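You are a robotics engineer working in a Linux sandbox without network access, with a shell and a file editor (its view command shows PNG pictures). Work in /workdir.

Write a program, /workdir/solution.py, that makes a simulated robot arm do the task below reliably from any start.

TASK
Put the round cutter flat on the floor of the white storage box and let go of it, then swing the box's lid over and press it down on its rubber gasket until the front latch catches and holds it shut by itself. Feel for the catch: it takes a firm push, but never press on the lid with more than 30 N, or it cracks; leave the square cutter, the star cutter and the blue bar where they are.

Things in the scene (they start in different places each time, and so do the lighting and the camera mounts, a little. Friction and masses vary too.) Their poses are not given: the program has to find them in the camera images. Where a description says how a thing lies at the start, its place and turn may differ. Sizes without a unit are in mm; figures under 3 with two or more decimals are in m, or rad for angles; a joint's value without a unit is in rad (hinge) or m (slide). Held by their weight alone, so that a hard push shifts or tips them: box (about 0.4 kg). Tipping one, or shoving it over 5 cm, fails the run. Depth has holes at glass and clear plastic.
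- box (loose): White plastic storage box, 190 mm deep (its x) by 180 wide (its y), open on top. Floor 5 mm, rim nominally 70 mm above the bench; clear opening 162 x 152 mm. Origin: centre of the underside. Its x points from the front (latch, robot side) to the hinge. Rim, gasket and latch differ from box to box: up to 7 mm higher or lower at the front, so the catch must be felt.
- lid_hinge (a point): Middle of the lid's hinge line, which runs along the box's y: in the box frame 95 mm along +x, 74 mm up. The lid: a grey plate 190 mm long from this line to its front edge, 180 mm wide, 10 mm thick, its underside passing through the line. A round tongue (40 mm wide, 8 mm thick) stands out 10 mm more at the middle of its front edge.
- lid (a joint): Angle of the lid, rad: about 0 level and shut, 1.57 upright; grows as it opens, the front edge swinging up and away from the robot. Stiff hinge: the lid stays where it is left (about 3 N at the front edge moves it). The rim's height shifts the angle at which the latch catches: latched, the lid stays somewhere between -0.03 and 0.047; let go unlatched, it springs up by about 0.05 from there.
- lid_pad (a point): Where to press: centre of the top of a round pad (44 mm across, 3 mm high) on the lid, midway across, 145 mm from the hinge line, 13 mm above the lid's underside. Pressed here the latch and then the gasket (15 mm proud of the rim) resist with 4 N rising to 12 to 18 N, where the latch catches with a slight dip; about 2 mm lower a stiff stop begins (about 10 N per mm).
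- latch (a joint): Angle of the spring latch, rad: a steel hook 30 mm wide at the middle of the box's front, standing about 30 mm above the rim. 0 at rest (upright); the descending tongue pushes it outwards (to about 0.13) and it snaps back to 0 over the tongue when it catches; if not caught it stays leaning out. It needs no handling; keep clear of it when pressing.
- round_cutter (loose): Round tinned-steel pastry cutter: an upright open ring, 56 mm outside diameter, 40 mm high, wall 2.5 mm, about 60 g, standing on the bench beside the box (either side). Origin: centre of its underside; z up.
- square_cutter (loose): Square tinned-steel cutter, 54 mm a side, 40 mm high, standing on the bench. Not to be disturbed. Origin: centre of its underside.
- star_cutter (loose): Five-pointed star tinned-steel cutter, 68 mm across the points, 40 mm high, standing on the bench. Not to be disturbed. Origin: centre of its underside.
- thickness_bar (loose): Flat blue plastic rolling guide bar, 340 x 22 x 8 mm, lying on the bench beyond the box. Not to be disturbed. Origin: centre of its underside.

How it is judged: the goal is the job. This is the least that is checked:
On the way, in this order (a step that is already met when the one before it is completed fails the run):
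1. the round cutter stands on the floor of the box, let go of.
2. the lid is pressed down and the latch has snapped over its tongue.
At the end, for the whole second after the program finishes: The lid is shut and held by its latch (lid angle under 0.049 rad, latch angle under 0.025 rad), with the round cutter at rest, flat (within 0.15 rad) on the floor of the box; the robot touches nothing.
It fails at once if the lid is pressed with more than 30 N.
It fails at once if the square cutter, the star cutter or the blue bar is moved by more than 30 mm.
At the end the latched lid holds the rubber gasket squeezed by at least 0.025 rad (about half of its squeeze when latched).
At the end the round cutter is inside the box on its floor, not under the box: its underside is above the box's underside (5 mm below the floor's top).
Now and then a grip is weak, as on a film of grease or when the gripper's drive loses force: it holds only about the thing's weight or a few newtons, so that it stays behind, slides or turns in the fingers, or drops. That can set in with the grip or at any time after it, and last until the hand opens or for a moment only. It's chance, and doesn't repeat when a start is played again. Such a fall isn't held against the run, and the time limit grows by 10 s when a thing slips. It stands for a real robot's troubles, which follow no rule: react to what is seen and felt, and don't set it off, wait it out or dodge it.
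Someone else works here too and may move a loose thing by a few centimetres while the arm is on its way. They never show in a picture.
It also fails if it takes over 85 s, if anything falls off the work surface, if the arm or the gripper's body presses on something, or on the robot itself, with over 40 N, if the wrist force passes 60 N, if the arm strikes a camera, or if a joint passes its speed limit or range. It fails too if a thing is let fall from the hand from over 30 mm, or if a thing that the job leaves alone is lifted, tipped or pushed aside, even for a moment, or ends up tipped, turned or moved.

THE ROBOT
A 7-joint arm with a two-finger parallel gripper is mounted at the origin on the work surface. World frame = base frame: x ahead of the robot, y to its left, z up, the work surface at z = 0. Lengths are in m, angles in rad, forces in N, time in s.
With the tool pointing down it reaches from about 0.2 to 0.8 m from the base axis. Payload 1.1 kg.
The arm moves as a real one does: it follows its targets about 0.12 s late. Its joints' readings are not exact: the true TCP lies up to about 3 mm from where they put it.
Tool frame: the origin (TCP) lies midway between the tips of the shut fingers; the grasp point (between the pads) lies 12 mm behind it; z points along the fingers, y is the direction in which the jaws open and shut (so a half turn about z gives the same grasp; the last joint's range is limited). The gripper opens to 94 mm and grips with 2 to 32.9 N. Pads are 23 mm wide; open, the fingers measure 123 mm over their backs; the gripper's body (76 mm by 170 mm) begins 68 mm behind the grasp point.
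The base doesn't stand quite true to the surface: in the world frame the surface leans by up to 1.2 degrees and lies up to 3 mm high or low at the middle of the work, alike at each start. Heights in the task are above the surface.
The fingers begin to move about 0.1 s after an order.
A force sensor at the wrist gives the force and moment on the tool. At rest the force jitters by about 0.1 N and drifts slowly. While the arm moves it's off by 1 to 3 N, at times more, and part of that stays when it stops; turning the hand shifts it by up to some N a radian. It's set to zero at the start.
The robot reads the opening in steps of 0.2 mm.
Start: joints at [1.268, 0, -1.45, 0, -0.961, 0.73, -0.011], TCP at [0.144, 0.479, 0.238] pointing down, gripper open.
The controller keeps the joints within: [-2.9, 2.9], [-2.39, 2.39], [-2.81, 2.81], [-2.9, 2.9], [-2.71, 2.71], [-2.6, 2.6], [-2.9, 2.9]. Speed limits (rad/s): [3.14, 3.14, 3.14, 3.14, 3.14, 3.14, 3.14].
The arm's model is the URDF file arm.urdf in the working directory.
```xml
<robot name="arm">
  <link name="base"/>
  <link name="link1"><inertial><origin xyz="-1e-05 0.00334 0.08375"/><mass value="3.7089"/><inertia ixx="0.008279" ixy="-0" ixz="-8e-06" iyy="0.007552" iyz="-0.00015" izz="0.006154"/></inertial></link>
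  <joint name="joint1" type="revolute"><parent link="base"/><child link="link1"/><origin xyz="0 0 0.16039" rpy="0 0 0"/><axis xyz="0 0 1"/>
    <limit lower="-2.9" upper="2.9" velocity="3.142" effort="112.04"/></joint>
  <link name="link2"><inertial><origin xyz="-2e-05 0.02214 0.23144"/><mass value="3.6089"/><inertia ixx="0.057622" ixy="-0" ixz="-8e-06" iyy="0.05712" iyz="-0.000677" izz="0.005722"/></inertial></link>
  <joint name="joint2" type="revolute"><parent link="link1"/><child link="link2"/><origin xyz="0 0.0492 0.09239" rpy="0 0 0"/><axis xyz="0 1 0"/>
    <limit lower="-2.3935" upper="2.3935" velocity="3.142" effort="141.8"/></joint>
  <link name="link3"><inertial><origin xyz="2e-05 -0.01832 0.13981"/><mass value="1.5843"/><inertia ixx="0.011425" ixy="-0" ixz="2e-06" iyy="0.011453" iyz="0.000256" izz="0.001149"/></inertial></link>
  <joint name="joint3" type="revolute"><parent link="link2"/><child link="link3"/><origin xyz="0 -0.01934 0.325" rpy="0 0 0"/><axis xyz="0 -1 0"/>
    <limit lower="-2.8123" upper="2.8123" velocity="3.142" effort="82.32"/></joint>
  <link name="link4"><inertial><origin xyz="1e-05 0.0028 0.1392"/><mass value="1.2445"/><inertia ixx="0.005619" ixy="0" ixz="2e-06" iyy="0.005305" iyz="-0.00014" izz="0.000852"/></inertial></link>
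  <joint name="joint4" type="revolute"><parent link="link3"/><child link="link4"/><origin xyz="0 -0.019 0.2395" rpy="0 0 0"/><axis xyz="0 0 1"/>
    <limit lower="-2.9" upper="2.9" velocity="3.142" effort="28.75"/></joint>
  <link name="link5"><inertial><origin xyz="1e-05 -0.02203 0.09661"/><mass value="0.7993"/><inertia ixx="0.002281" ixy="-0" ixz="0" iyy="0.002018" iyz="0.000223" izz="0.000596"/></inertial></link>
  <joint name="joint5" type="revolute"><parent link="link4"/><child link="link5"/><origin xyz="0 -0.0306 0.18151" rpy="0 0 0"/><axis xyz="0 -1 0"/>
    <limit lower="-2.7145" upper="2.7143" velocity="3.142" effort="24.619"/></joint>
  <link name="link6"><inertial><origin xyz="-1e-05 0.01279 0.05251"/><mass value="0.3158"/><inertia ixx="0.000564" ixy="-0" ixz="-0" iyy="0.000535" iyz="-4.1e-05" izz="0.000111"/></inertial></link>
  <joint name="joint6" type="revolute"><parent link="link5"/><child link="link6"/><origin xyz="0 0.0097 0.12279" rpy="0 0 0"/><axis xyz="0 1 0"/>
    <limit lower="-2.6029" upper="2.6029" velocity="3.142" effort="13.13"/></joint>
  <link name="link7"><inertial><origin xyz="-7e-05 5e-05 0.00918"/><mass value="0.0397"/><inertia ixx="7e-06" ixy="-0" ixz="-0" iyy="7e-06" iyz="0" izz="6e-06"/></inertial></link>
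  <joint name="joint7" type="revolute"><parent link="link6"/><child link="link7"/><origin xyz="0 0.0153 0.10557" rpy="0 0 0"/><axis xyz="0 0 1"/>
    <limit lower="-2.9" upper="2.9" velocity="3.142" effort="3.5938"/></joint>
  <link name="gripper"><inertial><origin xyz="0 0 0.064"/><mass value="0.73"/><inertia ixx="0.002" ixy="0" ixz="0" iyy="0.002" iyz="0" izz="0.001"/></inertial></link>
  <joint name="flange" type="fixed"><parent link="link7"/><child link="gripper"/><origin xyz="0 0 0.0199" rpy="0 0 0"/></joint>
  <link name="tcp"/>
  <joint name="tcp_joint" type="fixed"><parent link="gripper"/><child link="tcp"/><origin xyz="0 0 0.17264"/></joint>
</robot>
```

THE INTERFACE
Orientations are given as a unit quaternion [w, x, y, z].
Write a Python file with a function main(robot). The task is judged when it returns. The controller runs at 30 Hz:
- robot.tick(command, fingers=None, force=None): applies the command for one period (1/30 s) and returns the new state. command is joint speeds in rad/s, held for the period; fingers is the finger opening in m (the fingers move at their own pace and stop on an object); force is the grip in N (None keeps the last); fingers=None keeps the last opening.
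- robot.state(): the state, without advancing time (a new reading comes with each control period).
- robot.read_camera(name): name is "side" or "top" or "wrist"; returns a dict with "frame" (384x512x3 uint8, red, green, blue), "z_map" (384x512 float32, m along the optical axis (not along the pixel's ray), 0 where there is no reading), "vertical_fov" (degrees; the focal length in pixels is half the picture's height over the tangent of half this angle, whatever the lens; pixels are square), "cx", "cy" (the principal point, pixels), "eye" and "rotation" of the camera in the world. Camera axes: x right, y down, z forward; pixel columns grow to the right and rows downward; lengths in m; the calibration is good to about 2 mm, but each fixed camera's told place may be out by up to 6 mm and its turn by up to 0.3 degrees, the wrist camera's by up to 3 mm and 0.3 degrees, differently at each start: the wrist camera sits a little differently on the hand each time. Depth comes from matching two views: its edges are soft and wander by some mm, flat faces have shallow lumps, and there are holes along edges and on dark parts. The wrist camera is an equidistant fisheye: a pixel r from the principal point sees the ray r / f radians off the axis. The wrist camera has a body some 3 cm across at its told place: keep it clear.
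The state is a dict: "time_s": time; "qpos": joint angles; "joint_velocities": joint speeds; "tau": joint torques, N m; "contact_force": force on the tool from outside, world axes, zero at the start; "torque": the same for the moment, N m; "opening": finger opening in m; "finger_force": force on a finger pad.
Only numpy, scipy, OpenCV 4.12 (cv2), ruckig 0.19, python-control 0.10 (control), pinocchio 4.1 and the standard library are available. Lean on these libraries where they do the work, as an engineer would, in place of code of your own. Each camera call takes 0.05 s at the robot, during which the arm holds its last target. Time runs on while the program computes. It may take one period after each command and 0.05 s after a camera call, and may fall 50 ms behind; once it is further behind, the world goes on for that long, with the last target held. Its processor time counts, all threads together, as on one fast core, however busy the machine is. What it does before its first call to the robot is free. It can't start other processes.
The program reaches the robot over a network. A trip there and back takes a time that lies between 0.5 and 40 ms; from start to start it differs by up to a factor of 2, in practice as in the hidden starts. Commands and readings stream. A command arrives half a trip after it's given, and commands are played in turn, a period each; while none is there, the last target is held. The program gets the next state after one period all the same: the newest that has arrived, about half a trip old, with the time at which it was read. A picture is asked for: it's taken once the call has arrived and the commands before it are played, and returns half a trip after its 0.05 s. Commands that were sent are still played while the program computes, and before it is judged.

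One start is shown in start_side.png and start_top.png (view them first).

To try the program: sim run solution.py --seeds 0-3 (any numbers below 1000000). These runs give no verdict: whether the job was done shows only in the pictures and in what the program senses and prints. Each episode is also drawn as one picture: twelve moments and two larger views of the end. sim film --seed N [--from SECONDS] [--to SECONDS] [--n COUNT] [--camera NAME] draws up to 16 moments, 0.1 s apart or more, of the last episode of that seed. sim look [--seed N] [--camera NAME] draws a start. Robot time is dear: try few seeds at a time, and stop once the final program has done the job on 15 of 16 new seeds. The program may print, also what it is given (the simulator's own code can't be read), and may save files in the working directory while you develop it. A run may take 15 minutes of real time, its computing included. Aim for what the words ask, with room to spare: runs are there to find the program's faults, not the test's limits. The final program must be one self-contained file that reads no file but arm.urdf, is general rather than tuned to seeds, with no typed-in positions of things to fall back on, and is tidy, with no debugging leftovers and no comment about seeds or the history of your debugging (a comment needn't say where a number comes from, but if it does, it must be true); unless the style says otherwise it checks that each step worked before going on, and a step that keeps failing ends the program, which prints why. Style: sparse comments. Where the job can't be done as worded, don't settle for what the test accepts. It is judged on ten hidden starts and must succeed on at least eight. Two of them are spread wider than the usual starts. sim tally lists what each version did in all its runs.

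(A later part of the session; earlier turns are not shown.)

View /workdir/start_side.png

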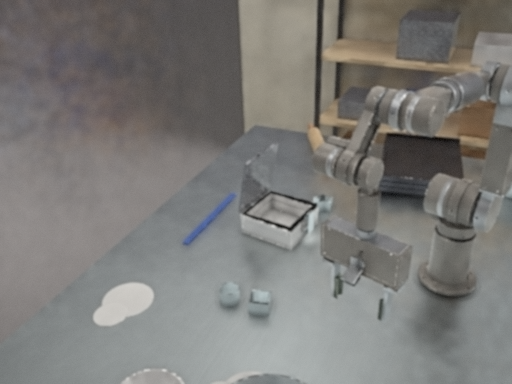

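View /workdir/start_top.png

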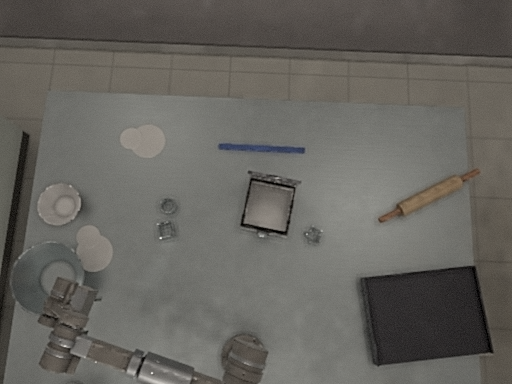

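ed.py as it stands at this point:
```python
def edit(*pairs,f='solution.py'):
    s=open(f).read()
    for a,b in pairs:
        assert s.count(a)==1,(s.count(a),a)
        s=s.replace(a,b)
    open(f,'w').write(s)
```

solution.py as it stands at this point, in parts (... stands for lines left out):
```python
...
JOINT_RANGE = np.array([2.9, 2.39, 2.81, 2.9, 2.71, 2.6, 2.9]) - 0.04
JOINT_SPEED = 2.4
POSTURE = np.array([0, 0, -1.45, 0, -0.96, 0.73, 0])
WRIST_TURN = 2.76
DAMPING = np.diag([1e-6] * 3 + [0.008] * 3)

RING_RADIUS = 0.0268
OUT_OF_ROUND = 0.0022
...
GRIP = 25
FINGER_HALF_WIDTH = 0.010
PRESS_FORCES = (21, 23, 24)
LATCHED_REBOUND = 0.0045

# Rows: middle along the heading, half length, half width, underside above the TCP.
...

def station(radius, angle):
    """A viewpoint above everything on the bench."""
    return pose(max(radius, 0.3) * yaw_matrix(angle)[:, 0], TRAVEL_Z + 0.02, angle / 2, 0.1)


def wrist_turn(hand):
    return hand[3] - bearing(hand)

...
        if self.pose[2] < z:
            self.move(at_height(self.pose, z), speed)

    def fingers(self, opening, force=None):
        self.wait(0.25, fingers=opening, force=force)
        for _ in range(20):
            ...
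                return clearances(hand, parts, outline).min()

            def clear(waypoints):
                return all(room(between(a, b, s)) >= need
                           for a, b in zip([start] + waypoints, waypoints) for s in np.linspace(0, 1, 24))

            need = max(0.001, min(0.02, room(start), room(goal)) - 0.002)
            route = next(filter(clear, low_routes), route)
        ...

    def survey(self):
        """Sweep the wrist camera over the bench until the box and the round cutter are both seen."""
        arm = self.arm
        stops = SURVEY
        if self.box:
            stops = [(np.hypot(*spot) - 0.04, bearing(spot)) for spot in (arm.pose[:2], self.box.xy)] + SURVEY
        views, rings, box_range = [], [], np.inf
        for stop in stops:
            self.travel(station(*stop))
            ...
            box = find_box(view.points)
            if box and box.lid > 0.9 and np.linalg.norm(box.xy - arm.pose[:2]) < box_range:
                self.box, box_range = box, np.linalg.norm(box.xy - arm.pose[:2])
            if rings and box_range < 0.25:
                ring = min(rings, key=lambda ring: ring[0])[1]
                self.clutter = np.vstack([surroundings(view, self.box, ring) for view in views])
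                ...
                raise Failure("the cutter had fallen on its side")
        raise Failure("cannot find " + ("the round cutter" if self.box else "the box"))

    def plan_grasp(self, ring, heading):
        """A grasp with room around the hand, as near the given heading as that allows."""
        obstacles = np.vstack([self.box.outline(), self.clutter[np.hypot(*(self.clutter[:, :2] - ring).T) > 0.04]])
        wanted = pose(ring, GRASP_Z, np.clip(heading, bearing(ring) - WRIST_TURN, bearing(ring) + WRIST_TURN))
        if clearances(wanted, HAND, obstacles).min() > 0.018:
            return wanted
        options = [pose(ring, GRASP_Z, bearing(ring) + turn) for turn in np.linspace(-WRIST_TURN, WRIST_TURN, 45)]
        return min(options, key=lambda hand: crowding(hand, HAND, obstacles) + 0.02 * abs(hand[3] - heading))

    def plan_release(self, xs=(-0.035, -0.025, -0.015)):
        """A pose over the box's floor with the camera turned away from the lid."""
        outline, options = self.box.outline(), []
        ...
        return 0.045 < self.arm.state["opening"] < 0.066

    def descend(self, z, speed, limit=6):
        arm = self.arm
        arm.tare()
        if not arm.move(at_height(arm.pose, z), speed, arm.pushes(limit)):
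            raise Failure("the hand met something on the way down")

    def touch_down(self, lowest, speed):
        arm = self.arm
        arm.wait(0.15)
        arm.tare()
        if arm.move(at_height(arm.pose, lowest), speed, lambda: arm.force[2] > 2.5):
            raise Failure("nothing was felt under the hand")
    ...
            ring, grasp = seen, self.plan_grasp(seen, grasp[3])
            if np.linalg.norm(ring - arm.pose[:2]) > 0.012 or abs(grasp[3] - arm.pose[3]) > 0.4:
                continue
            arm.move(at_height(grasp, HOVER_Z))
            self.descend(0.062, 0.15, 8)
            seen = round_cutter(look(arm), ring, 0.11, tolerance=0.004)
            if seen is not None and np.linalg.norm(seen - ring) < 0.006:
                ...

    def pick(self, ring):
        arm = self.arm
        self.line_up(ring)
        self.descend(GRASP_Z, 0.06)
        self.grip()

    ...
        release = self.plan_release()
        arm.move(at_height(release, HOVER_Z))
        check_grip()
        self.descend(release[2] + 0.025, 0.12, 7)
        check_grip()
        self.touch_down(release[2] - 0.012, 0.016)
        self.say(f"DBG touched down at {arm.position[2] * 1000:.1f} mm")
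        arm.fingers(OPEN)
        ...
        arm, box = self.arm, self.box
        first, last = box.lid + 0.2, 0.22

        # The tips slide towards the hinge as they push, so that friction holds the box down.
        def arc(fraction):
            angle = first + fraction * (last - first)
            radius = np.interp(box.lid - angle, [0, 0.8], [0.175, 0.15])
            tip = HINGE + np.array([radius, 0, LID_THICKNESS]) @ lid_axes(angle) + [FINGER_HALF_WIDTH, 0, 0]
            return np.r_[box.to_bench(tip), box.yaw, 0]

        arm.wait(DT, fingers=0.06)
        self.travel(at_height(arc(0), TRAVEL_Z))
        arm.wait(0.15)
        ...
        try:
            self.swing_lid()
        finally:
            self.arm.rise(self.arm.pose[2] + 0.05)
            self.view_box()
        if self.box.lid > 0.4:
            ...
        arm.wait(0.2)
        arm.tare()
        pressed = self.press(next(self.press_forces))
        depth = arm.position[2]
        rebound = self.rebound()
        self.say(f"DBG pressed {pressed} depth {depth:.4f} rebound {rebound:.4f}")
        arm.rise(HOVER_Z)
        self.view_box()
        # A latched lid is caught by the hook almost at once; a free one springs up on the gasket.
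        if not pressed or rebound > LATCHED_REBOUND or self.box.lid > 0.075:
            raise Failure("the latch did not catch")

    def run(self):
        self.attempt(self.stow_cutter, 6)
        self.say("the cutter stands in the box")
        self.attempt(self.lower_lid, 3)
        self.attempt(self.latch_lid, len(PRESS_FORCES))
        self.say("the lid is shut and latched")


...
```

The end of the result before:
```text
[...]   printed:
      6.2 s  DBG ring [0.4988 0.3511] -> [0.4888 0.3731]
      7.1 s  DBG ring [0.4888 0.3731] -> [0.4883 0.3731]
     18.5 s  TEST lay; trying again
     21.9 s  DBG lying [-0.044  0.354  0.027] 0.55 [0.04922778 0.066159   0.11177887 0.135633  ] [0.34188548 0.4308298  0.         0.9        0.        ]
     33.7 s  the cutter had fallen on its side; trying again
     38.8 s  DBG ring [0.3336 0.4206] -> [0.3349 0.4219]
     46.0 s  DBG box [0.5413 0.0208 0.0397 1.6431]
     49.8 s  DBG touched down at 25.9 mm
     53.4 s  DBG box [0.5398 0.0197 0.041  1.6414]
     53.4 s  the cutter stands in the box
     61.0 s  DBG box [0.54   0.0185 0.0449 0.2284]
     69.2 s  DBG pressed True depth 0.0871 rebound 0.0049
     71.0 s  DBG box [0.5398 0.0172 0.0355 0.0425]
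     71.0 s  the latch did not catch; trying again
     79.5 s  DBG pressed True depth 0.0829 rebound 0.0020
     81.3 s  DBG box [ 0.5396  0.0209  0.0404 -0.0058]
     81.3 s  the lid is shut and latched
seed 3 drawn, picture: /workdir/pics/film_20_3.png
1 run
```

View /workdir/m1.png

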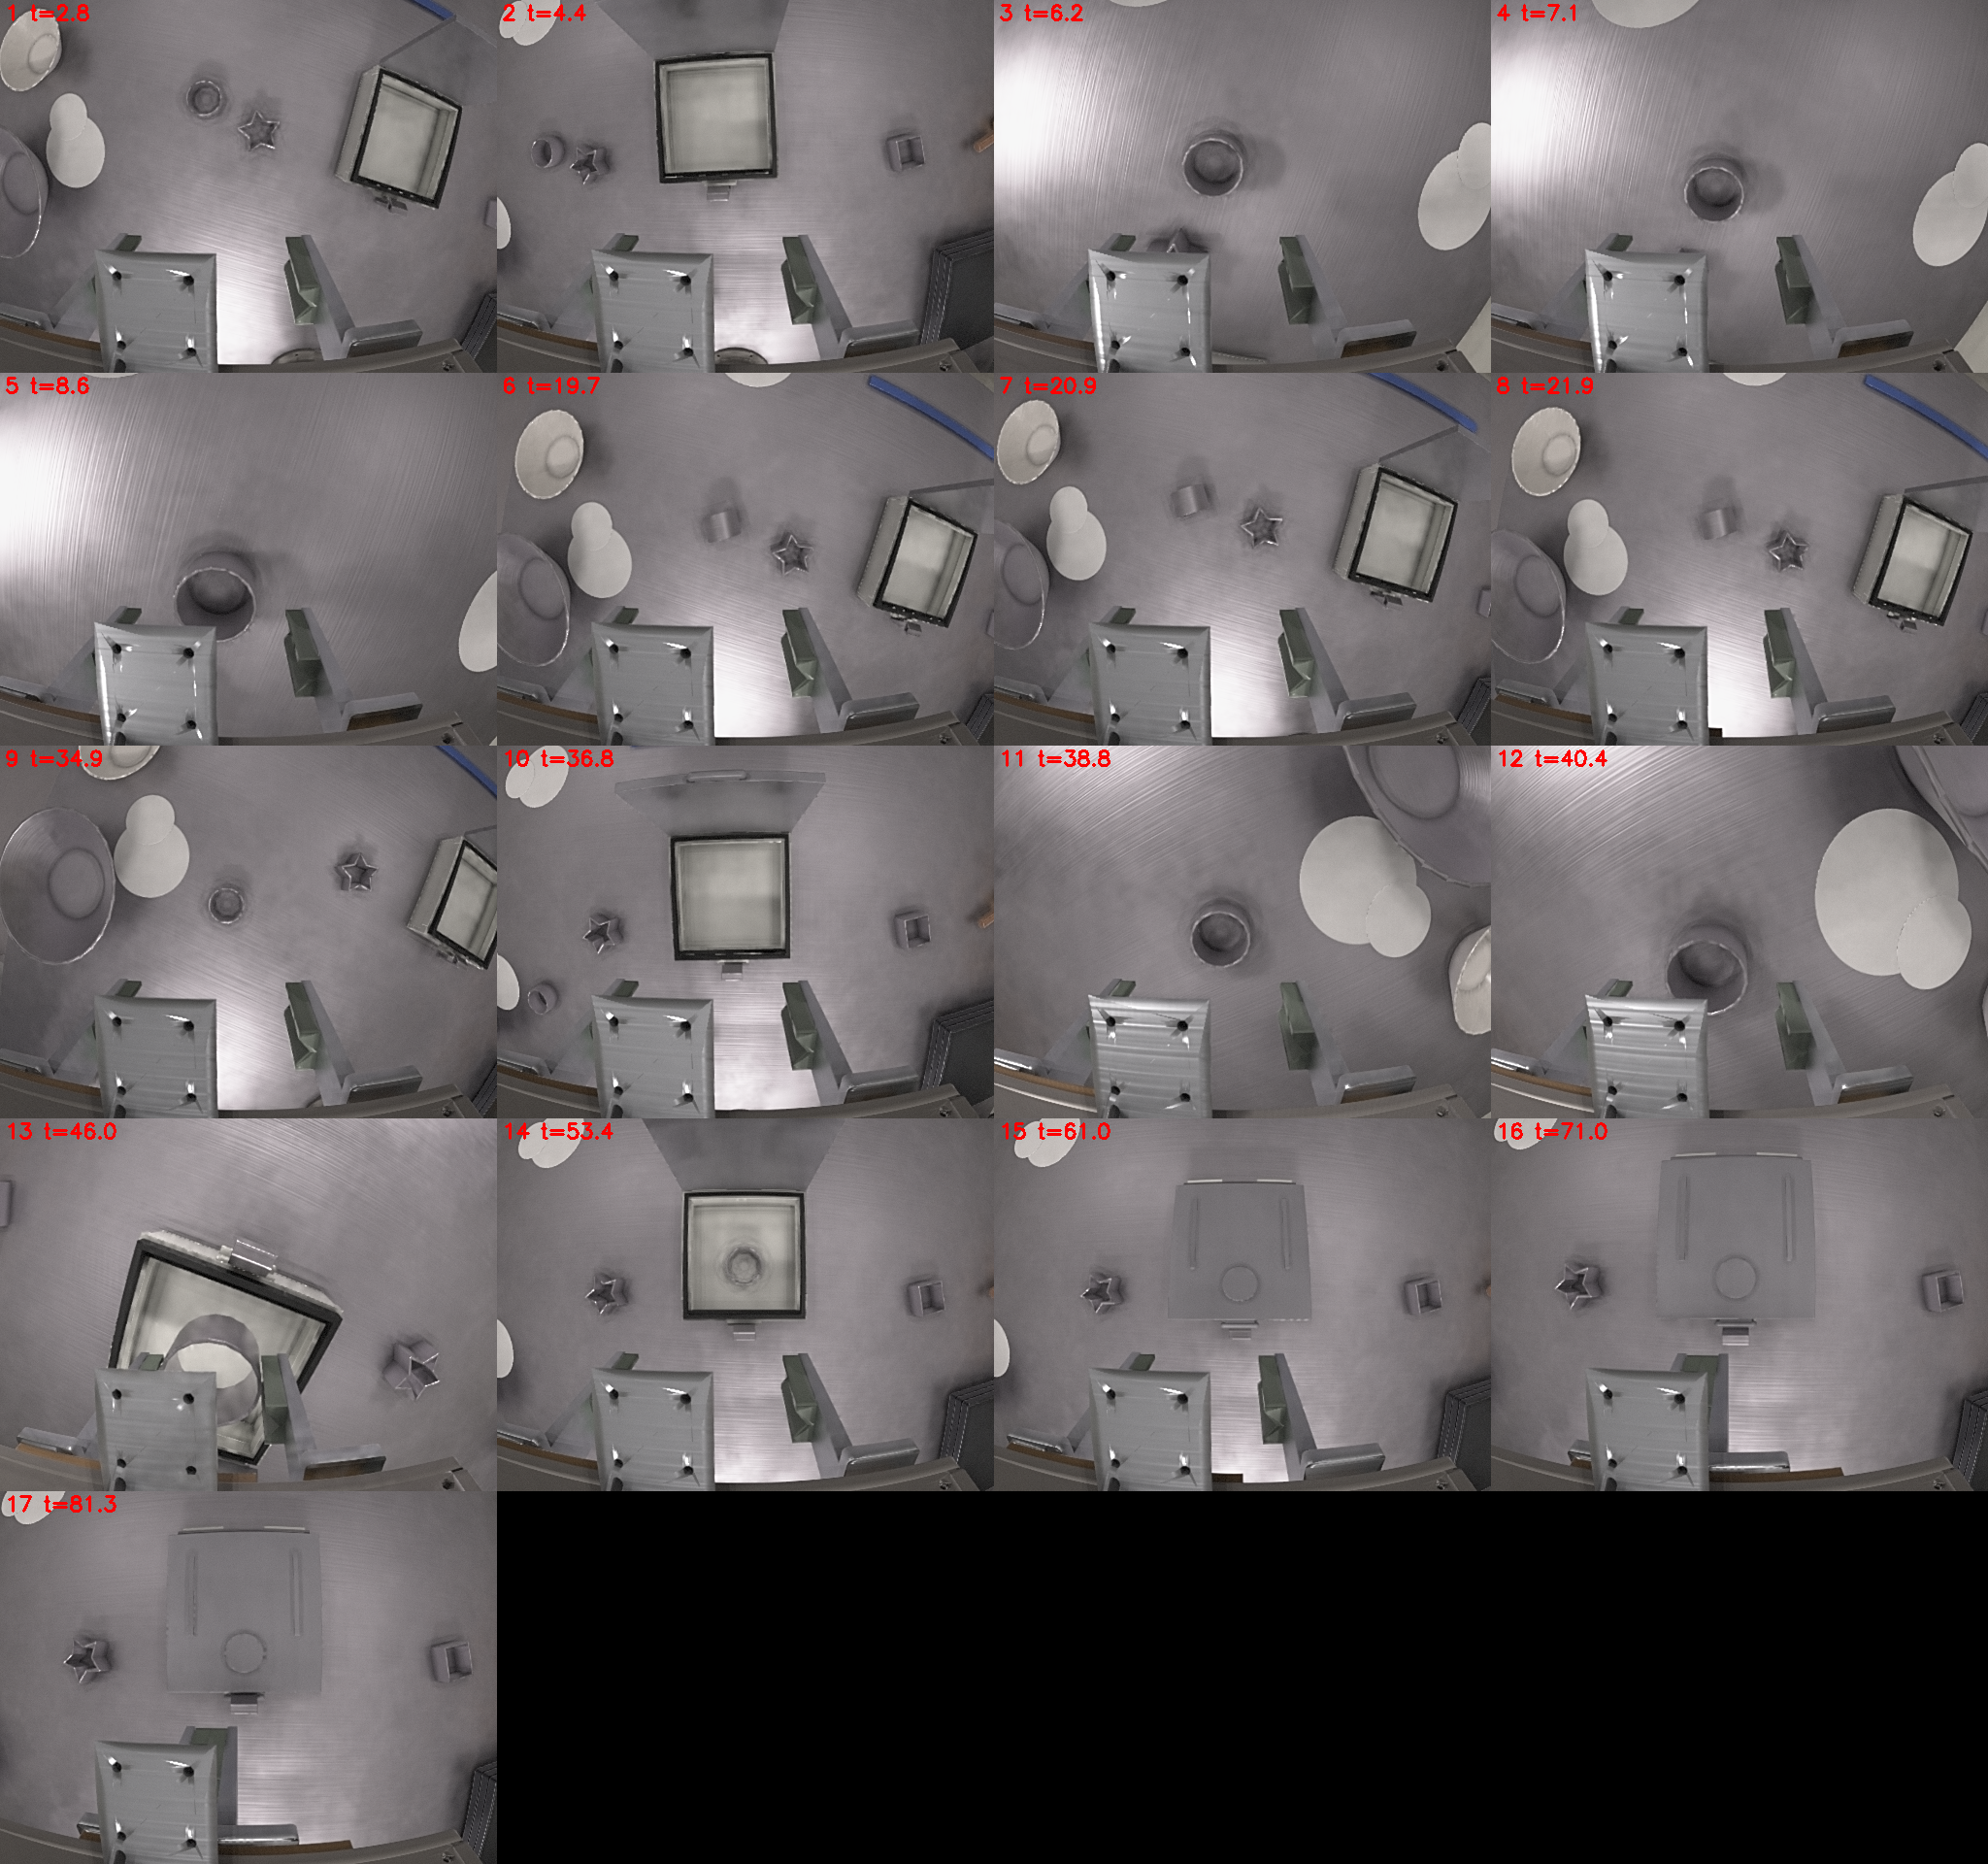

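```bash
cd /workdir; sed -i '/DBG/d' solution.py; python - <<'E'
from ed import edit
edit(("LATCHED_REBOUND = 0.0045","LATCHED_REBOUND = 0.004"),
("max(radius, 0.3) * yaw","np.clip(radius, 0.3, 0.7) * yaw"),
("def wrist_turn(hand):",'''def within_reach(hand):
    out = np.hypot(*hand[:2]) - WRIST_TO_TCP * np.sin(hand[4])
    up = hand[2] + WRIST_TO_TCP * np.cos(hand[4]) - SHOULDER_Z
    return np.hypot(out, up) < SHOULDER_TO_WRIST - 0.02


def wrist_turn(hand):'''),
("WRIST_TURN = 2.76\n","WRIST_TURN = 2.76\nSHOULDER_Z, SHOULDER_TO_WRIST, WRIST_TO_TCP = 0.253, 0.869, 0.298\n"),
("""                return all(room(between(a, b, s)) >= need
                           for a, b in zip([start] + waypoints, waypoints) for s in np.linspace(0, 1, 24))
""","""                hands = (between(a, b, s) for a, b in zip([start] + waypoints, waypoints)
                         for s in np.linspace(0, 1, 24))
                return all(within_reach(hand) and room(hand) >= need for hand in hands)
"""),
("""    def fingers(self, opening, force=None):""",'''    def lower(self, z, speed, stop):
        """Move straight down; if stop() ends the move, take back what the arm still lags behind."""
        self.tare()
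        if self.move(at_height(self.pose, z), speed, stop):
            return True
        self.step(at_height(self.pose, self.position[2]))
        return False

    def fingers(self, opening, force=None):'''),
("""        arm = self.arm
        arm.tare()
        if not arm.move(at_height(arm.pose, z), speed, arm.pushes(limit)):
""","""        if not self.arm.lower(z, speed, self.arm.pushes(limit)):
"""),
("""        arm.tare()
        if arm.move(at_height(arm.pose, lowest), speed, lambda: arm.force[2] > 2.5):""","""        if arm.lower(lowest, speed, lambda: arm.force[2] > 2.5):"""),
("""        self.descend(release[2] + 0.025, 0.12, 7)
        check_grip()
""","""        blocked = arm.pushes(7)
        arrived = arm.lower(release[2] + 0.025, 0.12, lambda: blocked() or lost())
        check_grip()
        if not arrived:
            raise Failure("the cutter met something above the box's floor")
"""),
("xs=(-0.035, -0.025, -0.015)","xs=(-0.042, -0.035, -0.025, -0.015)"),
("views, rings, box_range = [], [], np.inf","views, rings, box_range = [], [], 0.2 if self.box else np.inf"),
("if rings and box_range < 0.25:","if rings and self.box and (box_range < 0.25 or len(views) > 2):"),
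("""    def plan_grasp(self, ring, heading):""","""    def around(self, ring):
        return np.vstack([self.box.outline(), self.clutter[np.hypot(*(self.clutter[:, :2] - ring).T) > 0.04]])

    def plan_grasp(self, ring, heading):"""),
("        obstacles = np.vstack([self.box.outline(), self.clutter[np.hypot(*(self.clutter[:, :2] - ring).T) > 0.04]])\n","        obstacles = self.around(ring)\n"),
("""            arm.move(at_height(grasp, HOVER_Z))
            self.descend(0.062""","""            tight = clearances(grasp, HAND, self.around(ring))[0] < 0.008
            arm.wait(DT, fingers=NARROW if tight else OPEN)
            arm.move(at_height(grasp, HOVER_Z))
            self.descend(0.062"""),
("""        arm = self.arm
        self.line_up(ring)
""","""        self.line_up(ring)
"""),
("""            return np.r_[box.to_bench(tip), box.yaw, 0]

        arm.wait(DT, fingers=0.06)""","""            tip = box.to_bench(tip)
            return np.r_[tip, box.yaw, np.interp(np.hypot(*tip[:2]), [0.7, 0.85], [0, 0.45])]

        arm.wait(DT, fingers=0.06)"""),
("        # The tips slide towards the hinge as they push, so that friction holds the box down.\n","        # The tips slide towards the hinge so that friction holds the box down; far out, the hand leans to reach.\n"),
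("self.arm.rise(self.arm.pose[2] + 0.05)","self.arm.rise(TRAVEL_Z)"),
("        depth = arm.position[2]\n",""),
("""            raise Failure("the latch did not catch")
""","""            raise Failure(f"the latch did not catch (the lid sprang back {rebound * 1000:.1f} mm)")
        return rebound
"""),
("""        self.say("the cutter stands in the box")
""","""        self.say(f"the cutter stands in the box at {self.box.xy.round(3)}, lid at {self.box.lid:.2f} rad")
"""),
("""        self.attempt(self.latch_lid, len(PRESS_FORCES))
        self.say("the lid is shut and latched")""","""        rebound = self.attempt(self.latch_lid, len(PRESS_FORCES))
        self.say(f"latched: box at {self.box.xy.round(3)}, lid at {self.box.lid:.3f} rad, "
                 f"rebound {rebound * 1000:.1f} mm")"""),
)
E
cat > t5.py <<'E'
from solution import *
import itertools
class R:
    def __init__(s): s.q=np.array([1.268,0,-1.45,0,-.961,.73,-.011]);s.t=0;s.v=0
    def state(s): return dict(qpos=s.q.copy(),contact_force=np.zeros(3),opening=.084,time_s=s.t)
    def tick(s,c,**k): s.q=s.q+c*DT;s.t+=DT;s.v=max(s.v,abs(c).max());return s.state()
bad=0;worst=0;n=0;low=1
st=Arm.step
def step(s,h):
    global worst
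    st(s,h);worst=max(worst,np.linalg.norm(pin.log3(forward(s.q).rotation.T@pin.rpy.rpyToMatrix(0,np.pi-h[4],h[3]))))
Arm.step=step
rng=np.random.default_rng(0)
for _ in range(150):
    b=Box(rng.uniform(.44,.67),rng.uniform(-.22,.22),rng.uniform(-.45,.45),rng.uniform(1.3,1.85))
    ring=np.array([rng.uniform(.3,.68),rng.uniform(-.46,.46)])
    if b.covers(ring,.05) or abs(b.to_box([*ring,0])[1])<.1: continue
    j=Job(R());n+=1
    try:
        j.travel(station(.48,.6));j.travel(station(.45,0));j.box=b
        g=j.plan_grasp(ring,j.plan_release()[3]);c=clearances(g,HAND,b.outline()).min();j.travel(at_height(g,HOVER_Z));j.arm.move(g);j.arm.rise(HOVER_Z)
        j.travel(at_height(j.plan_release([-.045]),HOVER_Z),LOADED_HAND);r=j.plan_release();c2=clearances(r,LOADED_HAND,b.outline());j.arm.move(at_height(r,HOVER_Z));j.arm.move(r);j.arm.rise(HOVER_Z)
        j.travel(pose(b.to_bench([-.09,.02,0]),TRAVEL_Z,b.yaw,.2));j.swing_lid();j.arm.rise(TRAVEL_Z)
        if min(c,c2.min())<.008: print('tight',np.round([b.x,b.y,b.yaw,b.lid],2),round(c,3),c2.round(3))
    except Failure as e: bad+=1;print(e,b,ring,j.arm.pose)
print(n,bad,worst)
E
python t5.py; cat solution.py
```

```text
108 0 0.015232071297899594
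"""Put the round cutter in the storage box, swing the lid over and latch it.

Everything is placed in the bench frame: the world frame levelled on the work surface.
A hand pose is [x, y, z, heading, tilt]; the wrist camera sits on the heading's side.
"""
from dataclasses import dataclass

import cv2
import numpy as np
import pinocchio as pin
import ruckig
from scipy.optimize import least_squares
from scipy.spatial.transform import Rotation

cv2.setNumThreads(1)

DT = 1 / 30
MODEL = pin.buildModelFromUrdf("arm.urdf")
DATA = MODEL.createData()
TCP = MODEL.getFrameId("tcp")
JOINT_RANGE = np.array([2.9, 2.39, 2.81, 2.9, 2.71, 2.6, 2.9]) - 0.04
JOINT_SPEED = 2.4
POSTURE = np.array([0, 0, -1.45, 0, -0.96, 0.73, 0])
WRIST_TURN = 2.76
SHOULDER_Z, SHOULDER_TO_WRIST, WRIST_TO_TCP = 0.253, 0.869, 0.298
DAMPING = np.diag([1e-6] * 3 + [0.008] * 3)

RING_RADIUS = 0.0268
OUT_OF_ROUND = 0.0022
FLOOR = 0.005
HINGE = np.array([0.095, 0, 0.074])
LID_THICKNESS = 0.010
PAD_RADIUS, PAD_HEIGHT = 0.145, 0.013

# Viewpoints as (distance from the base, bearing).
SURVEY = [(0.48, 0.6), (0.45, 0), (0.48, -0.6), (0.32, -0.8), (0.3, 0), (0.32, 0.8), (0.62, 0.5), (0.62, -0.5)]

GRASP_Z = 0.020
HOVER_Z = 0.145
TRAVEL_Z = 0.32
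OPEN, NARROW = 0.084, 0.070
LEAN = 1.05
GRIP = 25
FINGER_HALF_WIDTH = 0.010
PRESS_FORCES = (21, 23, 24)
LATCHED_REBOUND = 0.004

# Rows: middle along the heading, half length, half width, underside above the TCP.
HAND = np.array([[0, 0.012, OPEN / 2 + 0.015, 0],
                 [0, 0.038, 0.085, 0.080],
                 [0.028, 0.028, 0.018, 0.095],
                 [0.050, 0.050, 0.040, 0.135]])
LOADED_HAND = np.vstack([HAND, [0, 0.028, 0.028, -GRASP_Z]])
NARROW_HAND = np.vstack([[0, 0.012, NARROW / 2 + 0.015, 0], HAND[1:]])
LEANING_HAND = np.array([[0, 0.06, 0.06, 0], [-0.09, 0.06, 0.085, 0.015], [-0.17, 0.15, 0.085, 0.07]])


class Failure(Exception):
    """A step did not work."""


def yaw_matrix(yaw):
    return pin.rpy.rpyToMatrix(0, 0, float(yaw))


def bearing(point):
    return np.arctan2(point[1], point[0])


def wrap(angle):
    return (angle + np.pi) % (2 * np.pi) - np.pi


def pose(xy, z, heading, tilt=0.0):
    return np.array([xy[0], xy[1], z, heading, tilt])


def at_height(hand, z):
    return pose(hand, z, *hand[3:])


def station(radius, angle):
    """A viewpoint above everything on the bench."""
    return pose(np.clip(radius, 0.3, 0.7) * yaw_matrix(angle)[:, 0], TRAVEL_Z + 0.02, angle / 2, 0.1)


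def within_reach(hand):
    out = np.hypot(*hand[:2]) - WRIST_TO_TCP * np.sin(hand[4])
    up = hand[2] + WRIST_TO_TCP * np.cos(hand[4]) - SHOULDER_Z
    return np.hypot(out, up) < SHOULDER_TO_WRIST - 0.02


def wrist_turn(hand):
    return hand[3] - bearing(hand)


def between(start, goal, fraction):
    """A pose on the straight line from start to goal, with the last joint turning evenly."""
    hand = start + fraction * (goal - start)
    hand[3] = bearing(hand) + wrist_turn(start) + fraction * (wrist_turn(goal) - wrist_turn(start))
    return hand


# ---------------------------------------------------------------- motion

def forward(q):
    pin.framesForwardKinematics(MODEL, DATA, q)
    return DATA.oMf[TCP].copy()


def inverse(goal, q):
    q = q.copy()
    for _ in range(12):
        now = forward(q)
        error = np.r_[goal.translation - now.translation, pin.log3(goal.rotation @ now.rotation.T)]
        jac = pin.computeFrameJacobian(MODEL, DATA, q, TCP, pin.LOCAL_WORLD_ALIGNED)
        pull = 0.3 * (POSTURE - q) * [0, 1, 1, 1, 1, 1, 0]
        step = pull + jac.T @ np.linalg.solve(jac @ jac.T + DAMPING, error - jac @ pull)
        q += step
        if np.abs(step).max() < 1e-5:
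            break
    if np.linalg.norm(error[:3]) > 0.002 or np.linalg.norm(error[3:]) > 0.05 or np.any(np.abs(q) > JOINT_RANGE):
        raise Failure("a pose is out of the arm's reach")
    return q


def profile(length, speed, acceleration):
    """Fractions of a jerk-limited move, one per control period."""
    if length < 1e-6:
        return []
    request = ruckig.InputParameter(1)
    request.target_position = [length]
    request.max_velocity = [speed]
    request.max_acceleration = [acceleration]
    request.max_jerk = [6 * acceleration]
    motion = ruckig.Trajectory(1)
    ruckig.Ruckig(1).calculate(request, motion)
    times = np.minimum(np.arange(DT, motion.duration + DT, DT), motion.duration)
    return [motion.at_time(t)[0][0] / length for t in times]


class Arm:
    def __init__(self, robot):
        self.robot = robot
        self.state = robot.state()
        self.q = np.array(self.state["qpos"])
        self.bench = pin.SE3.Identity()
        self.zero = np.zeros(3)
        tool = forward(self.q)
        self.pose = pose(tool.translation, tool.translation[2], bearing(-tool.rotation[:, 0]))

    @property
    def force(self):
        return np.asarray(self.state["contact_force"]) - self.zero

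    @property
    def position(self):
        return self.bench.actInv(forward(np.asarray(self.state["qpos"])).translation)

    def level(self, bench):
        self.pose[:3] = bench.actInv(self.bench.act(self.pose[:3]))
        self.bench = bench

    def step(self, hand):
        turn = pin.rpy.rpyToMatrix(0, np.pi - hand[4], hand[3])
        q = inverse(self.bench * pin.SE3(turn, hand[:3].copy()), self.q)
        periods = int(np.abs(q - self.q).max() / (JOINT_SPEED * DT)) + 1
        for _ in range(periods):
            self.state = self.robot.tick((q - self.q) / (periods * DT))
        self.q, self.pose = q, hand.copy()

    def wait(self, seconds, **gripper):
        for _ in range(max(1, round(seconds / DT))):
            self.state = self.robot.tick(np.zeros(7), **gripper)

    def tare(self):
        readings = []
        for _ in range(4):
            self.wait(DT)
            readings.append(self.state["contact_force"])
        self.zero = np.mean(readings, axis=0)

    def pushes(self, limit):
        return lambda: np.linalg.norm(self.force) > limit

    def follow(self, path, length, speed, stop=None):
        """Run along path(0..1); False if stop() cut the move short."""
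        for fraction in profile(length, speed, 1.2):
            self.step(path(fraction))
            if stop and stop():
                return False
        return True

    def move(self, goal, speed=0.5, stop=None):
        start, change = self.pose, goal - self.pose
        turn = wrist_turn(goal) - wrist_turn(start)
        length = max(np.linalg.norm(change[:3]), 0.24 * abs(turn), 0.4 * abs(change[4]))
        return self.follow(lambda s: between(start, goal, s), length, speed, stop)

    def rise(self, z, speed=0.5):
        if self.pose[2] < z:
            self.move(at_height(self.pose, z), speed)

    def lower(self, z, speed, stop):
        """Move straight down; if stop() ends the move, take back what the arm still lags behind."""
        self.tare()
        if self.move(at_height(self.pose, z), speed, stop):
            return True
        self.step(at_height(self.pose, self.position[2]))
        return False

    def fingers(self, opening, force=None):
        self.wait(0.25, fingers=opening, force=force)
        for _ in range(20):
            before = self.state["opening"]
            self.wait(0.1)
            if abs(self.state["opening"] - before) < 0.0005:
                break


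# ---------------------------------------------------------------- vision

@dataclass
class View:
    points: np.ndarray
    crests: np.ndarray
    ground: np.ndarray


def unproject(picture, bench, tool):
    """A wrist picture as raised points, local tops at cutter height, and bare surface."""
    depth = picture["z_map"]
    rows, columns = depth.shape
    focal = rows / 2 / np.tan(np.radians(picture["vertical_fov"]) / 2)
    u, v = np.meshgrid(((np.arange(columns) - picture["cx"]) / focal).astype("f4"),
                       ((np.arange(rows) - picture["cy"]) / focal).astype("f4"))
    off_axis = np.hypot(u, v) + 1e-6
    scale = depth * np.tan(off_axis) / off_axis
    local = np.dstack([u * scale, v * scale, depth])
    camera = pin.SE3(Rotation.from_quat(picture["rotation"], scalar_first=True).as_matrix(),
                     np.asarray(picture["eye"], float))
    cloud = cv2.transform(local, bench.actInv(camera).homogeneous[:3])
    past_tips = cv2.transform(local, tool.actInv(camera).homogeneous[2:3])

    kernel = np.ones((3, 3), np.uint8)
    jump = cv2.dilate(depth, kernel) - cv2.erode(np.where(depth > 0, depth, 9), kernel)
    hand = cv2.dilate(((depth > 0) & (past_tips < 0.008)).astype(np.uint8), kernel, iterations=5)
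    good = (depth > 0) & (jump < 0.035) & (hand == 0)
    height = np.where(good, cloud[..., 2], -1)
    crest = (height > cv2.dilate(height, kernel, iterations=2) - 0.004) & (height > 0.018) & (height < 0.054)
    bare = np.abs(height[::6, ::6]) < 0.02
    return View(cloud[height > 0.012], cloud[crest], cloud[::6, ::6][bare].astype(float))


def look(arm):
    arm.wait(0.3)
    picture = arm.robot.read_camera("wrist")
    return unproject(picture, arm.bench, forward(arm.q))


def fit_bench(ground):
    design = np.c_[ground[:, :2], np.ones(len(ground))]
    near = np.ones(len(ground), bool)
    for band in (0.008, 0.004, 0.0025, 0.0025):
        plane = np.linalg.lstsq(design[near], ground[near, 2])[0]
        near = np.abs(design @ plane - ground[:, 2]) < band
    return pin.SE3(pin.exp3(np.array([plane[1], -plane[0], 0])), np.array([0, 0, plane[2]]))


def rasterise(points, corner, cell, shape):
    grid = np.zeros(shape, "f4")
    index = np.floor((points[:, :2] - corner) / cell).astype(int)
    index = index[np.all((index >= 0) & (index < shape), axis=1)]
    grid[index[:, 0], index[:, 1]] = 1
    return grid


def kernel_offsets(reach, cell):
    ticks = np.arange(-round(reach / cell), round(reach / cell) + 1) * cell
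    return np.dstack(np.meshgrid(ticks, ticks, indexing="ij"))


def thin(points, count):
    return points[::len(points) // count + 1].astype(float)


def block_distance(points, middle, half):
    over = np.abs(points - middle) - half
    return np.linalg.norm(np.maximum(over, 0), axis=-1) + np.minimum(over.max(axis=-1), 0)


def lid_axes(angle):
    """Rows: from the hinge to the front edge, across, and out of the lid's top."""
    cos, sin = np.cos(angle), np.sin(angle)
    return np.array([[-cos, 0, sin], [0, 1, 0], [sin, 0, cos]])


def lattice(xs, ys, zs):
    return np.stack(np.meshgrid(xs, ys, zs), axis=-1).reshape(-1, 3)


@dataclass
class Box:
    x: float
    y: float
    yaw: float
    lid: float

    @property
    def xy(self):
        return np.array([self.x, self.y])

    def to_bench(self, points):
        return np.asarray(points) @ yaw_matrix(self.yaw).T + [self.x, self.y, 0]

    def to_box(self, points):
        return (np.asarray(points) - [self.x, self.y, 0]) @ yaw_matrix(self.yaw)

    def covers(self, xy, margin=0.0):
        local = (xy[..., :2] - self.xy) @ yaw_matrix(self.yaw)[:2, :2]
        return np.all(np.abs(local) < np.array([0.095, 0.09]) + margin, axis=-1)

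    def distance(self, points):
        """Signed distance to the nearest of the walls and the lid."""
        local = self.to_box(points)
        walls = np.abs(block_distance(local[:, :2], 0, [0.081, 0.076]) - 0.005) - 0.005
        walls = np.maximum(walls, local[:, 2] - (0.080 - 0.06 * local[:, 0]))
        lid = block_distance((local - HINGE) @ lid_axes(self.lid).T, [0.095, 0, 0.005], [0.095, 0.09, 0.005])
        return np.minimum(walls, lid)

    def outline(self):
        """Points along the rim, latch and lid, for clearance checks."""
        xs, ys = np.linspace(-0.095, 0.095, 17), np.linspace(-0.09, 0.09, 17)
        rim = np.vstack([lattice(xs, [-0.09, -0.076, 0.076, 0.09], [0]),
                         lattice([-0.095, -0.081, 0.081, 0.095], ys, [0])])
        rim[:, 2] = 0.083 - 0.09 * rim[:, 0]
        latch = lattice([-0.125, -0.112, -0.098], [-0.02, 0, 0.02], [0.108])
        lid = np.vstack([lattice(np.linspace(0.02, 0.19, 7), ys, [0, LID_THICKNESS]),
                         lattice([0.2], [-0.01, 0.01], [0])]) @ lid_axes(self.lid) + HINGE
        return self.to_bench(np.vstack([rim, latch, lid]))


def find_box(points, previous=None, lid_in_view=True):
    """Match the rim's rectangle, then fit walls and lid together; None if no box is there."""
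    cell = 0.005
    if previous is None:
        corner, shape, yaws = np.array([0.15, -0.55]), (160, 220), np.arange(-0.78, 0.79, 0.06)
    else:
        corner, shape = previous.xy - 0.2, (80, 80)
        yaws = previous.yaw + np.arange(-0.36, 0.37, 0.06)
    grid = rasterise(points[(points[:, 2] > 0.064) & (points[:, 2] < 0.135)], corner, cell, shape)
    offsets = kernel_offsets(0.15, cell)
    best = (-np.inf,)
    for yaw in yaws:
        edge = (np.abs(offsets @ yaw_matrix(yaw)[:2, :2]) - [0.087, 0.082]).max(axis=-1)
        rim, beyond = np.abs(edge) < 0.006, (edge > 0.016) & (edge < 0.03)
        kernel = (rim / rim.sum() - beyond / beyond.sum()).astype("f4")
        score = cv2.filter2D(grid, -1, kernel, borderType=cv2.BORDER_CONSTANT)
        index = np.array(np.unravel_index(score.argmax(), shape))
        best = max(best, (score.max(), *(corner + (index + 0.5) * cell), yaw))
    if best[0] < 0.3:
        return None

    box = Box(*best[1:], lid=0.0)
    local = box.to_box(points)
    near = (np.abs(local[:, 1]) < 0.11) & (local[:, 0] > -0.1) & (local[:, 0] < 0.25) & (local[:, 2] > 0.055)
    sample = thin(points[near], 1200)
    angles = np.arange(-0.04, 2.3, 0.025) if lid_in_view else [previous.lid]
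    guess, free = [*best[1:], 0.0], 4 if lid_in_view else 3
    # Points are first only drawn into the solid, so that none settles on the wrong face of a wall.
    for inside in (0, -np.inf):
        guess[3] = min(angles, key=lambda a: np.minimum(np.abs(Box(*guess[:3], a).distance(sample)), 0.012).sum())
        fit = least_squares(lambda p: np.maximum(Box(*p, *guess[free:]).distance(sample), inside), guess[:free],
                            loss="cauchy", f_scale=0.002, x_scale=[0.003, 0.003, 0.02, 0.02][:free], max_nfev=10)
        guess[:free] = fit.x
    return Box(*guess) if np.mean(np.abs(fit.fun) < 0.005) > 0.6 else None


def fit_ring(crests, centre, coverage):
    """The centre of a circle through the crests near centre, and how far from round they are."""
    sectors = 20
    for _ in range(3):
        offset = crests[:, :2] - centre
        radius = np.hypot(*offset.T)
        sector = ((bearing(offset.T) + np.pi) / (2 * np.pi) * sectors).astype(int) % sectors
        groups = [(sector == k) & (radius < 0.04) for k in range(sectors)]
        seen = np.array([k for k in range(sectors) if groups[k].any()])
        if len(seen) < coverage * sectors:
            return np.inf, centre
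        excess = np.array([np.median(radius[groups[k]]) for k in seen]) - RING_RADIUS
        angle = (seen + 0.5) * 2 * np.pi / sectors - np.pi
        outward = np.c_[np.cos(angle), np.sin(angle)]
        shift = np.linalg.lstsq(outward, excess)[0]
< truncated lines 395-489 >
...  if not remaining:
                    raise
                self.say(f"{why}; trying again")

    def travel(self, goal, parts=HAND, stop=None):
        """Move to goal by the first route that keeps the hand clear of the box and its lid."""
        start, box = self.arm.pose, self.box
        top = max(TRAVEL_Z, start[2], goal[2])
        route = [at_height(start, top), at_height(goal, top), goal]
        if box:
            side = np.sign(box.to_box(start[:3])[1])
            vias = [box.to_bench([x, side * y, 0]) for x, y in ((-0.06, 0.2), (-0.14, 0.24))]
            turns = [[pose(via, goal[2], bearing(via) + wrist_turn(end)) for end in (start, goal)] for via in vias]
            low_routes = ([[goal], [at_height(goal, start[2]), goal], [at_height(start, goal[2]), goal]]
                          + [[after, goal] for _, after in turns]
                          + [[before, after, goal] for before, after in turns])
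            outline = box.outline()

            def room(hand):
                return clearances(hand, parts, outline).min()

            def clear(waypoints):
                hands = (between(a, b, s) for a, b in zip([start] + waypoints, waypoints)
                         for s in np.linspace(0, 1, 24))
                return all(within_reach(hand) and room(hand) >= need for hand in hands)

            need = max(0.001, min(0.02, room(start), room(goal)) - 0.002)
            route = next(filter(clear, low_routes), route)
        return all(self.arm.move(waypoint, stop=stop) for waypoint in route)

    def refit_box(self, view, lid_in_view=True):
        """Update the box from a view of it and return how far it has moved."""
        before, box = self.box, find_box(view.points, self.box, lid_in_view)
        if box is None:
            raise Failure("the box is not where it was")
        self.box = box
        return np.linalg.norm(box.xy - before.xy)

    def view_box(self):
        x, z = (-0.09, TRAVEL_Z) if self.box.lid > 0.5 else (-0.105, 0.25)
        self.travel(pose(self.box.to_bench([x, 0.02, 0]), z, self.box.yaw, 0.2))
        view = look(self.arm)
        self.refit_box(view)
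        return view

    def survey(self):
        """Sweep the wrist camera over the bench until the box and the round cutter are both seen."""
        arm = self.arm
        stops = SURVEY
        if self.box:
            stops = [(np.hypot(*spot) - 0.04, bearing(spot)) for spot in (arm.pose[:2], self.box.xy)] + SURVEY
        views, rings, box_range = [], [], 0.2 if self.box else np.inf
        for stop in stops:
            self.travel(station(*stop))
            if arm.bench.isIdentity():
                arm.level(fit_bench(look(arm).ground))
            view = look(arm)
            views.append(view)
            rings += [ring for ring in find_rings(view, arm.pose, 0.36) if ring[0] < OUT_OF_ROUND]
            box = find_box(view.points)
            if box and box.lid > 0.9 and np.linalg.norm(box.xy - arm.pose[:2]) < box_range:
                self.box, box_range = box, np.linalg.norm(box.xy - arm.pose[:2])
            if rings and self.box and (box_range < 0.25 or len(views) > 2):
                ring = min(rings, key=lambda ring: ring[0])[1]
                self.clutter = np.vstack([surroundings(view, self.box, ring) for view in views])
                return ring
            lying = self.handled and not rings and lying_cutter(view, self.box)
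            if lying:
                self.stand_up(lying[0])
                raise Failure("the cutter had fallen on its side")
        raise Failure("cannot find " + ("the round cutter" if self.box else "the box"))

    def around(self, ring):
        return np.vstack([self.box.outline(), self.clutter[np.hypot(*(self.clutter[:, :2] - ring).T) > 0.04]])

    def plan_grasp(self, ring, heading):
        """A grasp with room around the hand, as near the given heading as that allows."""
        obstacles = self.around(ring)
        wanted = pose(ring, GRASP_Z, np.clip(heading, bearing(ring) - WRIST_TURN, bearing(ring) + WRIST_TURN))
        if clearances(wanted, HAND, obstacles).min() > 0.018:
            return wanted
        options = [pose(ring, GRASP_Z, bearing(ring) + turn) for turn in np.linspace(-WRIST_TURN, WRIST_TURN, 45)]
        return min(options, key=lambda hand: crowding(hand, HAND, obstacles) + 0.02 * abs(hand[3] - heading))

    def plan_release(self, xs=(-0.042, -0.035, -0.025, -0.015)):
        """A pose over the box's floor with the camera turned away from the lid."""
        outline, options = self.box.outline(), []
        for x in xs:
            spot = self.box.to_bench([x, 0, 0])
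            for turn in np.r_[np.linspace(-WRIST_TURN, -2.2, 7), np.linspace(2.2, WRIST_TURN, 7)]:
                heading = bearing(spot) + turn
                if abs(wrap(heading - self.box.yaw - np.pi)) < 0.5:
                    options.append(pose(spot, FLOOR + GRASP_Z, heading))
        return min(options, key=lambda hand: crowding(hand, LOADED_HAND, outline)
                   + 0.01 * abs(hand[3] - self.arm.pose[3]))

    def holding(self):
        return 0.045 < self.arm.state["opening"] < 0.066

    def descend(self, z, speed, limit=6):
        if not self.arm.lower(z, speed, self.arm.pushes(limit)):
            raise Failure("the hand met something on the way down")

    def touch_down(self, lowest, speed):
        arm = self.arm
        arm.wait(0.15)
        if arm.lower(lowest, speed, lambda: arm.force[2] > 2.5):
            raise Failure("nothing was felt under the hand")

    def grip(self):
        arm = self.arm
        self.handled = True
        opening = arm.state["opening"]
        arm.fingers(0.03, GRIP)
        if self.holding() and arm.state["finger_force"] < GRIP / 2:
            self.say("the grip is weak; gripping again")
            arm.fingers(opening)
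            arm.fingers(0.03, GRIP)
        if not self.holding():
            raise Failure("the fingers missed the cutter")

    def find_free_spot(self):
        """A pose over bare bench with room for the hand to lean back towards the base."""
        for angle in np.copysign(0.6, self.arm.pose[1]) * np.array([1, -1]):
            self.travel(station(0.52, angle))
            points = look(self.arm).points
            obstacles = np.vstack([self.box.outline(), thin(points[points[:, 2] > 0.018], 3000)])
            spots = [pose(radius * yaw_matrix(heading)[:, 0], 0, heading)
                     for radius in (0.55, 0.59, 0.63) for heading in angle + np.linspace(-0.3, 0.3, 11)]
            rooms = [clearances(spot, LEANING_HAND, obstacles).min() for spot in spots]
            if max(rooms) > 0.015:
                return spots[np.argmax(rooms)]
        raise Failure("there is no free spot to stand the cutter up on")

    def stand_up(self, centre):
        """Take the lying ring across its diameter and set it on the bench, leaning so that it settles upright."""
        arm = self.arm
        spot = self.find_free_spot()
        arm.wait(DT, fingers=NARROW)
        self.travel(station(np.linalg.norm(centre[:2]) - 0.04, bearing(centre)))
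        view = look(arm)
        lying = lying_cutter(view, self.box)
        if lying is None:
            raise Failure("the cutter has rolled away")
        centre, axis = lying
        obstacles = np.vstack([self.box.outline(), surroundings(view, self.box, centre[:2])])
        turns = [turn for turn in wrap(axis - bearing(centre) + np.array([0, np.pi])) if abs(turn) < WRIST_TURN]
        grasp = min((pose(centre, centre[2] - 0.008, bearing(centre) + turn) for turn in turns),
                    key=lambda hand: crowding(hand, NARROW_HAND, obstacles))
        if clearances(grasp, NARROW_HAND, obstacles).min() < 0.002:
            raise Failure("there is no room to grip the fallen cutter")
        self.travel(at_height(grasp, HOVER_Z))
        arm.wait(0.15)
        self.descend(grasp[2], 0.07)
        self.grip()
        arm.rise(HOVER_Z, 0.25)
        self.travel(at_height(spot, HOVER_Z), LOADED_HAND)
        try:
            arm.move(pose(spot, 0.045, spot[3], LEAN), 0.3)
            if self.holding():
                self.touch_down(0.018, 0.016)
            arm.fingers(OPEN)
        finally:
            arm.rise(0.09, 0.2)
            arm.move(at_height(spot, 0.2))

    def line_up(self, ring):
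        """Bring the open fingers just over the ring, following it if it has been moved."""
        arm = self.arm
        grasp = self.plan_grasp(ring, self.plan_release()[3])
        for _ in range(5):
            self.travel(at_height(grasp, HOVER_Z))
            view = look(arm)
            seen = round_cutter(view, ring, 0.13)
            if seen is None:
                raise Failure("the round cutter is not where it was")
            self.clutter = np.vstack([self.clutter, surroundings(view, self.box, seen)])
            ring, grasp = seen, self.plan_grasp(seen, grasp[3])
            if np.linalg.norm(ring - arm.pose[:2]) > 0.012 or abs(grasp[3] - arm.pose[3]) > 0.4:
                continue
            tight = clearances(grasp, HAND, self.around(ring))[0] < 0.008
            arm.wait(DT, fingers=NARROW if tight else OPEN)
            arm.move(at_height(grasp, HOVER_Z))
            self.descend(0.062, 0.15, 8)
            seen = round_cutter(look(arm), ring, 0.11, tolerance=0.004)
            if seen is not None and np.linalg.norm(seen - ring) < 0.006:
                return
            arm.rise(HOVER_Z)
        raise Failure("cannot line up with the round cutter")

    def pick(self, ring):
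        self.line_up(ring)
        self.descend(GRASP_Z, 0.06)
        self.grip()

    def place(self):
        arm = self.arm

        def lost():
            return not self.holding()

        def check_grip():
            if lost():
                raise Failure("the cutter slipped out of the fingers")

        arm.move(at_height(arm.pose, HOVER_Z), 0.25, lost)
        for _ in range(3):
            check_grip()
            self.travel(at_height(self.plan_release(xs=[-0.045]), HOVER_Z), LOADED_HAND, lost)
            check_grip()
            if self.refit_box(look(arm), lid_in_view=False) < 0.012:
                break
        release = self.plan_release()
        arm.move(at_height(release, HOVER_Z))
        check_grip()
        blocked = arm.pushes(7)
        arrived = arm.lower(release[2] + 0.025, 0.12, lambda: blocked() or lost())
        check_grip()
        if not arrived:
            raise Failure("the cutter met something above the box's floor")
        self.touch_down(release[2] - 0.012, 0.016)
        arm.fingers(OPEN)
        arm.rise(HOVER_Z, 0.25)

    def cutter_is_stowed(self):
        ring = round_cutter(self.view_box(), self.box.xy, 0.15)
        return ring is not None and self.box.covers(ring, -0.03)

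    def stow_cutter(self):
        arm = self.arm
        if not self.holding():
            arm.wait(DT, fingers=OPEN)
            arm.rise(HOVER_Z, 0.25)
            if self.box and self.box.covers(arm.pose, 0.05) and self.cutter_is_stowed():
                return
            ring = self.survey()
            if not self.box.covers(ring, -0.03):
                self.pick(ring)
        if self.holding():
            self.place()
        if not self.cutter_is_stowed():
            raise Failure("the cutter is not standing in the box")

    def swing_lid(self):
        """Push the lid over from behind, a finger on either side of the pad, to just above the latch."""
        arm, box = self.arm, self.box
        first, last = box.lid + 0.2, 0.22

        # The tips slide towards the hinge so that friction holds the box down; far out, the hand leans to reach.
        def arc(fraction):
            angle = first + fraction * (last - first)
            radius = np.interp(box.lid - angle, [0, 0.8], [0.175, 0.15])
            tip = HINGE + np.array([radius, 0, LID_THICKNESS]) @ lid_axes(angle) + [FINGER_HALF_WIDTH, 0, 0]
            tip = box.to_bench(tip)
            return np.r_[tip, box.yaw, np.interp(np.hypot(*tip[:2]), [0.7, 0.85], [0, 0.45])]

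        arm.wait(DT, fingers=0.06)
        self.travel(at_height(arc(0), TRAVEL_Z))
        arm.wait(0.15)
        self.descend(arc(0)[2], 0.1)
        if not arm.follow(arc, 0.17 * (first - last), 0.1, arm.pushes(12)):
            raise Failure("the lid does not swing freely")
        arm.wait(0.15)

    def lower_lid(self):
        try:
            self.swing_lid()
        finally:
            self.arm.rise(TRAVEL_Z)
            self.view_box()
        if self.box.lid > 0.4:
            raise Failure("the lid is still open")

    def press(self, limit):
        """Press down to a force limit, slowing as the force grows and yielding sideways."""
        arm = self.arm
        start = arm.pose
        while np.linalg.norm(arm.force) < limit:
            hand = arm.pose.copy()
            load = arm.force[2]
            hand[2] -= DT * np.interp(load, [2, 8, limit - 3], [0.014, 0.005, 0.002])
            if load > 3:
                hand[:2] += DT * np.clip(0.0006 * arm.force[:2], -0.003, 0.003)
            if hand[2] < HINGE[2] - 0.006 or np.linalg.norm(hand[:2] - start[:2]) > 0.015:
                return False
            arm.step(hand)
        return True

    def rebound(self):
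        """Ease off and return how far the lid follows the fingers up."""
        arm = self.arm
        heights = [arm.position[2]]

        def free():
            heights.append(arm.position[2])
            return arm.force[2] < 2

        arm.move(at_height(arm.pose, arm.pose[2] + 0.02), 0.006, free)
        return heights[-1] - min(heights)

    def latch_lid(self):
        arm, box = self.arm, self.box
        arm.wait(DT, fingers=0.0, force=GRIP)
        above = HINGE + np.array([PAD_RADIUS, 0, PAD_HEIGHT]) @ lid_axes(box.lid) + [0, 0, 0.012]
        hand = np.r_[box.to_bench(above), box.yaw, 0]
        arm.move(at_height(hand, hand[2] + 0.03))
        arm.move(hand, 0.1)
        arm.wait(0.2)
        arm.tare()
        pressed = self.press(next(self.press_forces))
        rebound = self.rebound()
        arm.rise(HOVER_Z)
        self.view_box()
        # A latched lid is caught by the hook almost at once; a free one springs up on the gasket.
        if not pressed or rebound > LATCHED_REBOUND or self.box.lid > 0.075:
            raise Failure(f"the latch did not catch (the lid sprang back {rebound * 1000:.1f} mm)")
        return rebound

    def run(self):
        self.attempt(self.stow_cutter, 6)
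        self.say(f"the cutter stands in the box at {self.box.xy.round(3)}, lid at {self.box.lid:.2f} rad")
        self.attempt(self.lower_lid, 3)
        rebound = self.attempt(self.latch_lid, len(PRESS_FORCES))
        self.say(f"latched: box at {self.box.xy.round(3)}, lid at {self.box.lid:.3f} rad, "
                 f"rebound {rebound * 1000:.1f} mm")


def main(robot):
    job = Job(robot)
    try:
        job.run()
    except Failure as why:
        job.say(f"giving up: {why}")
```

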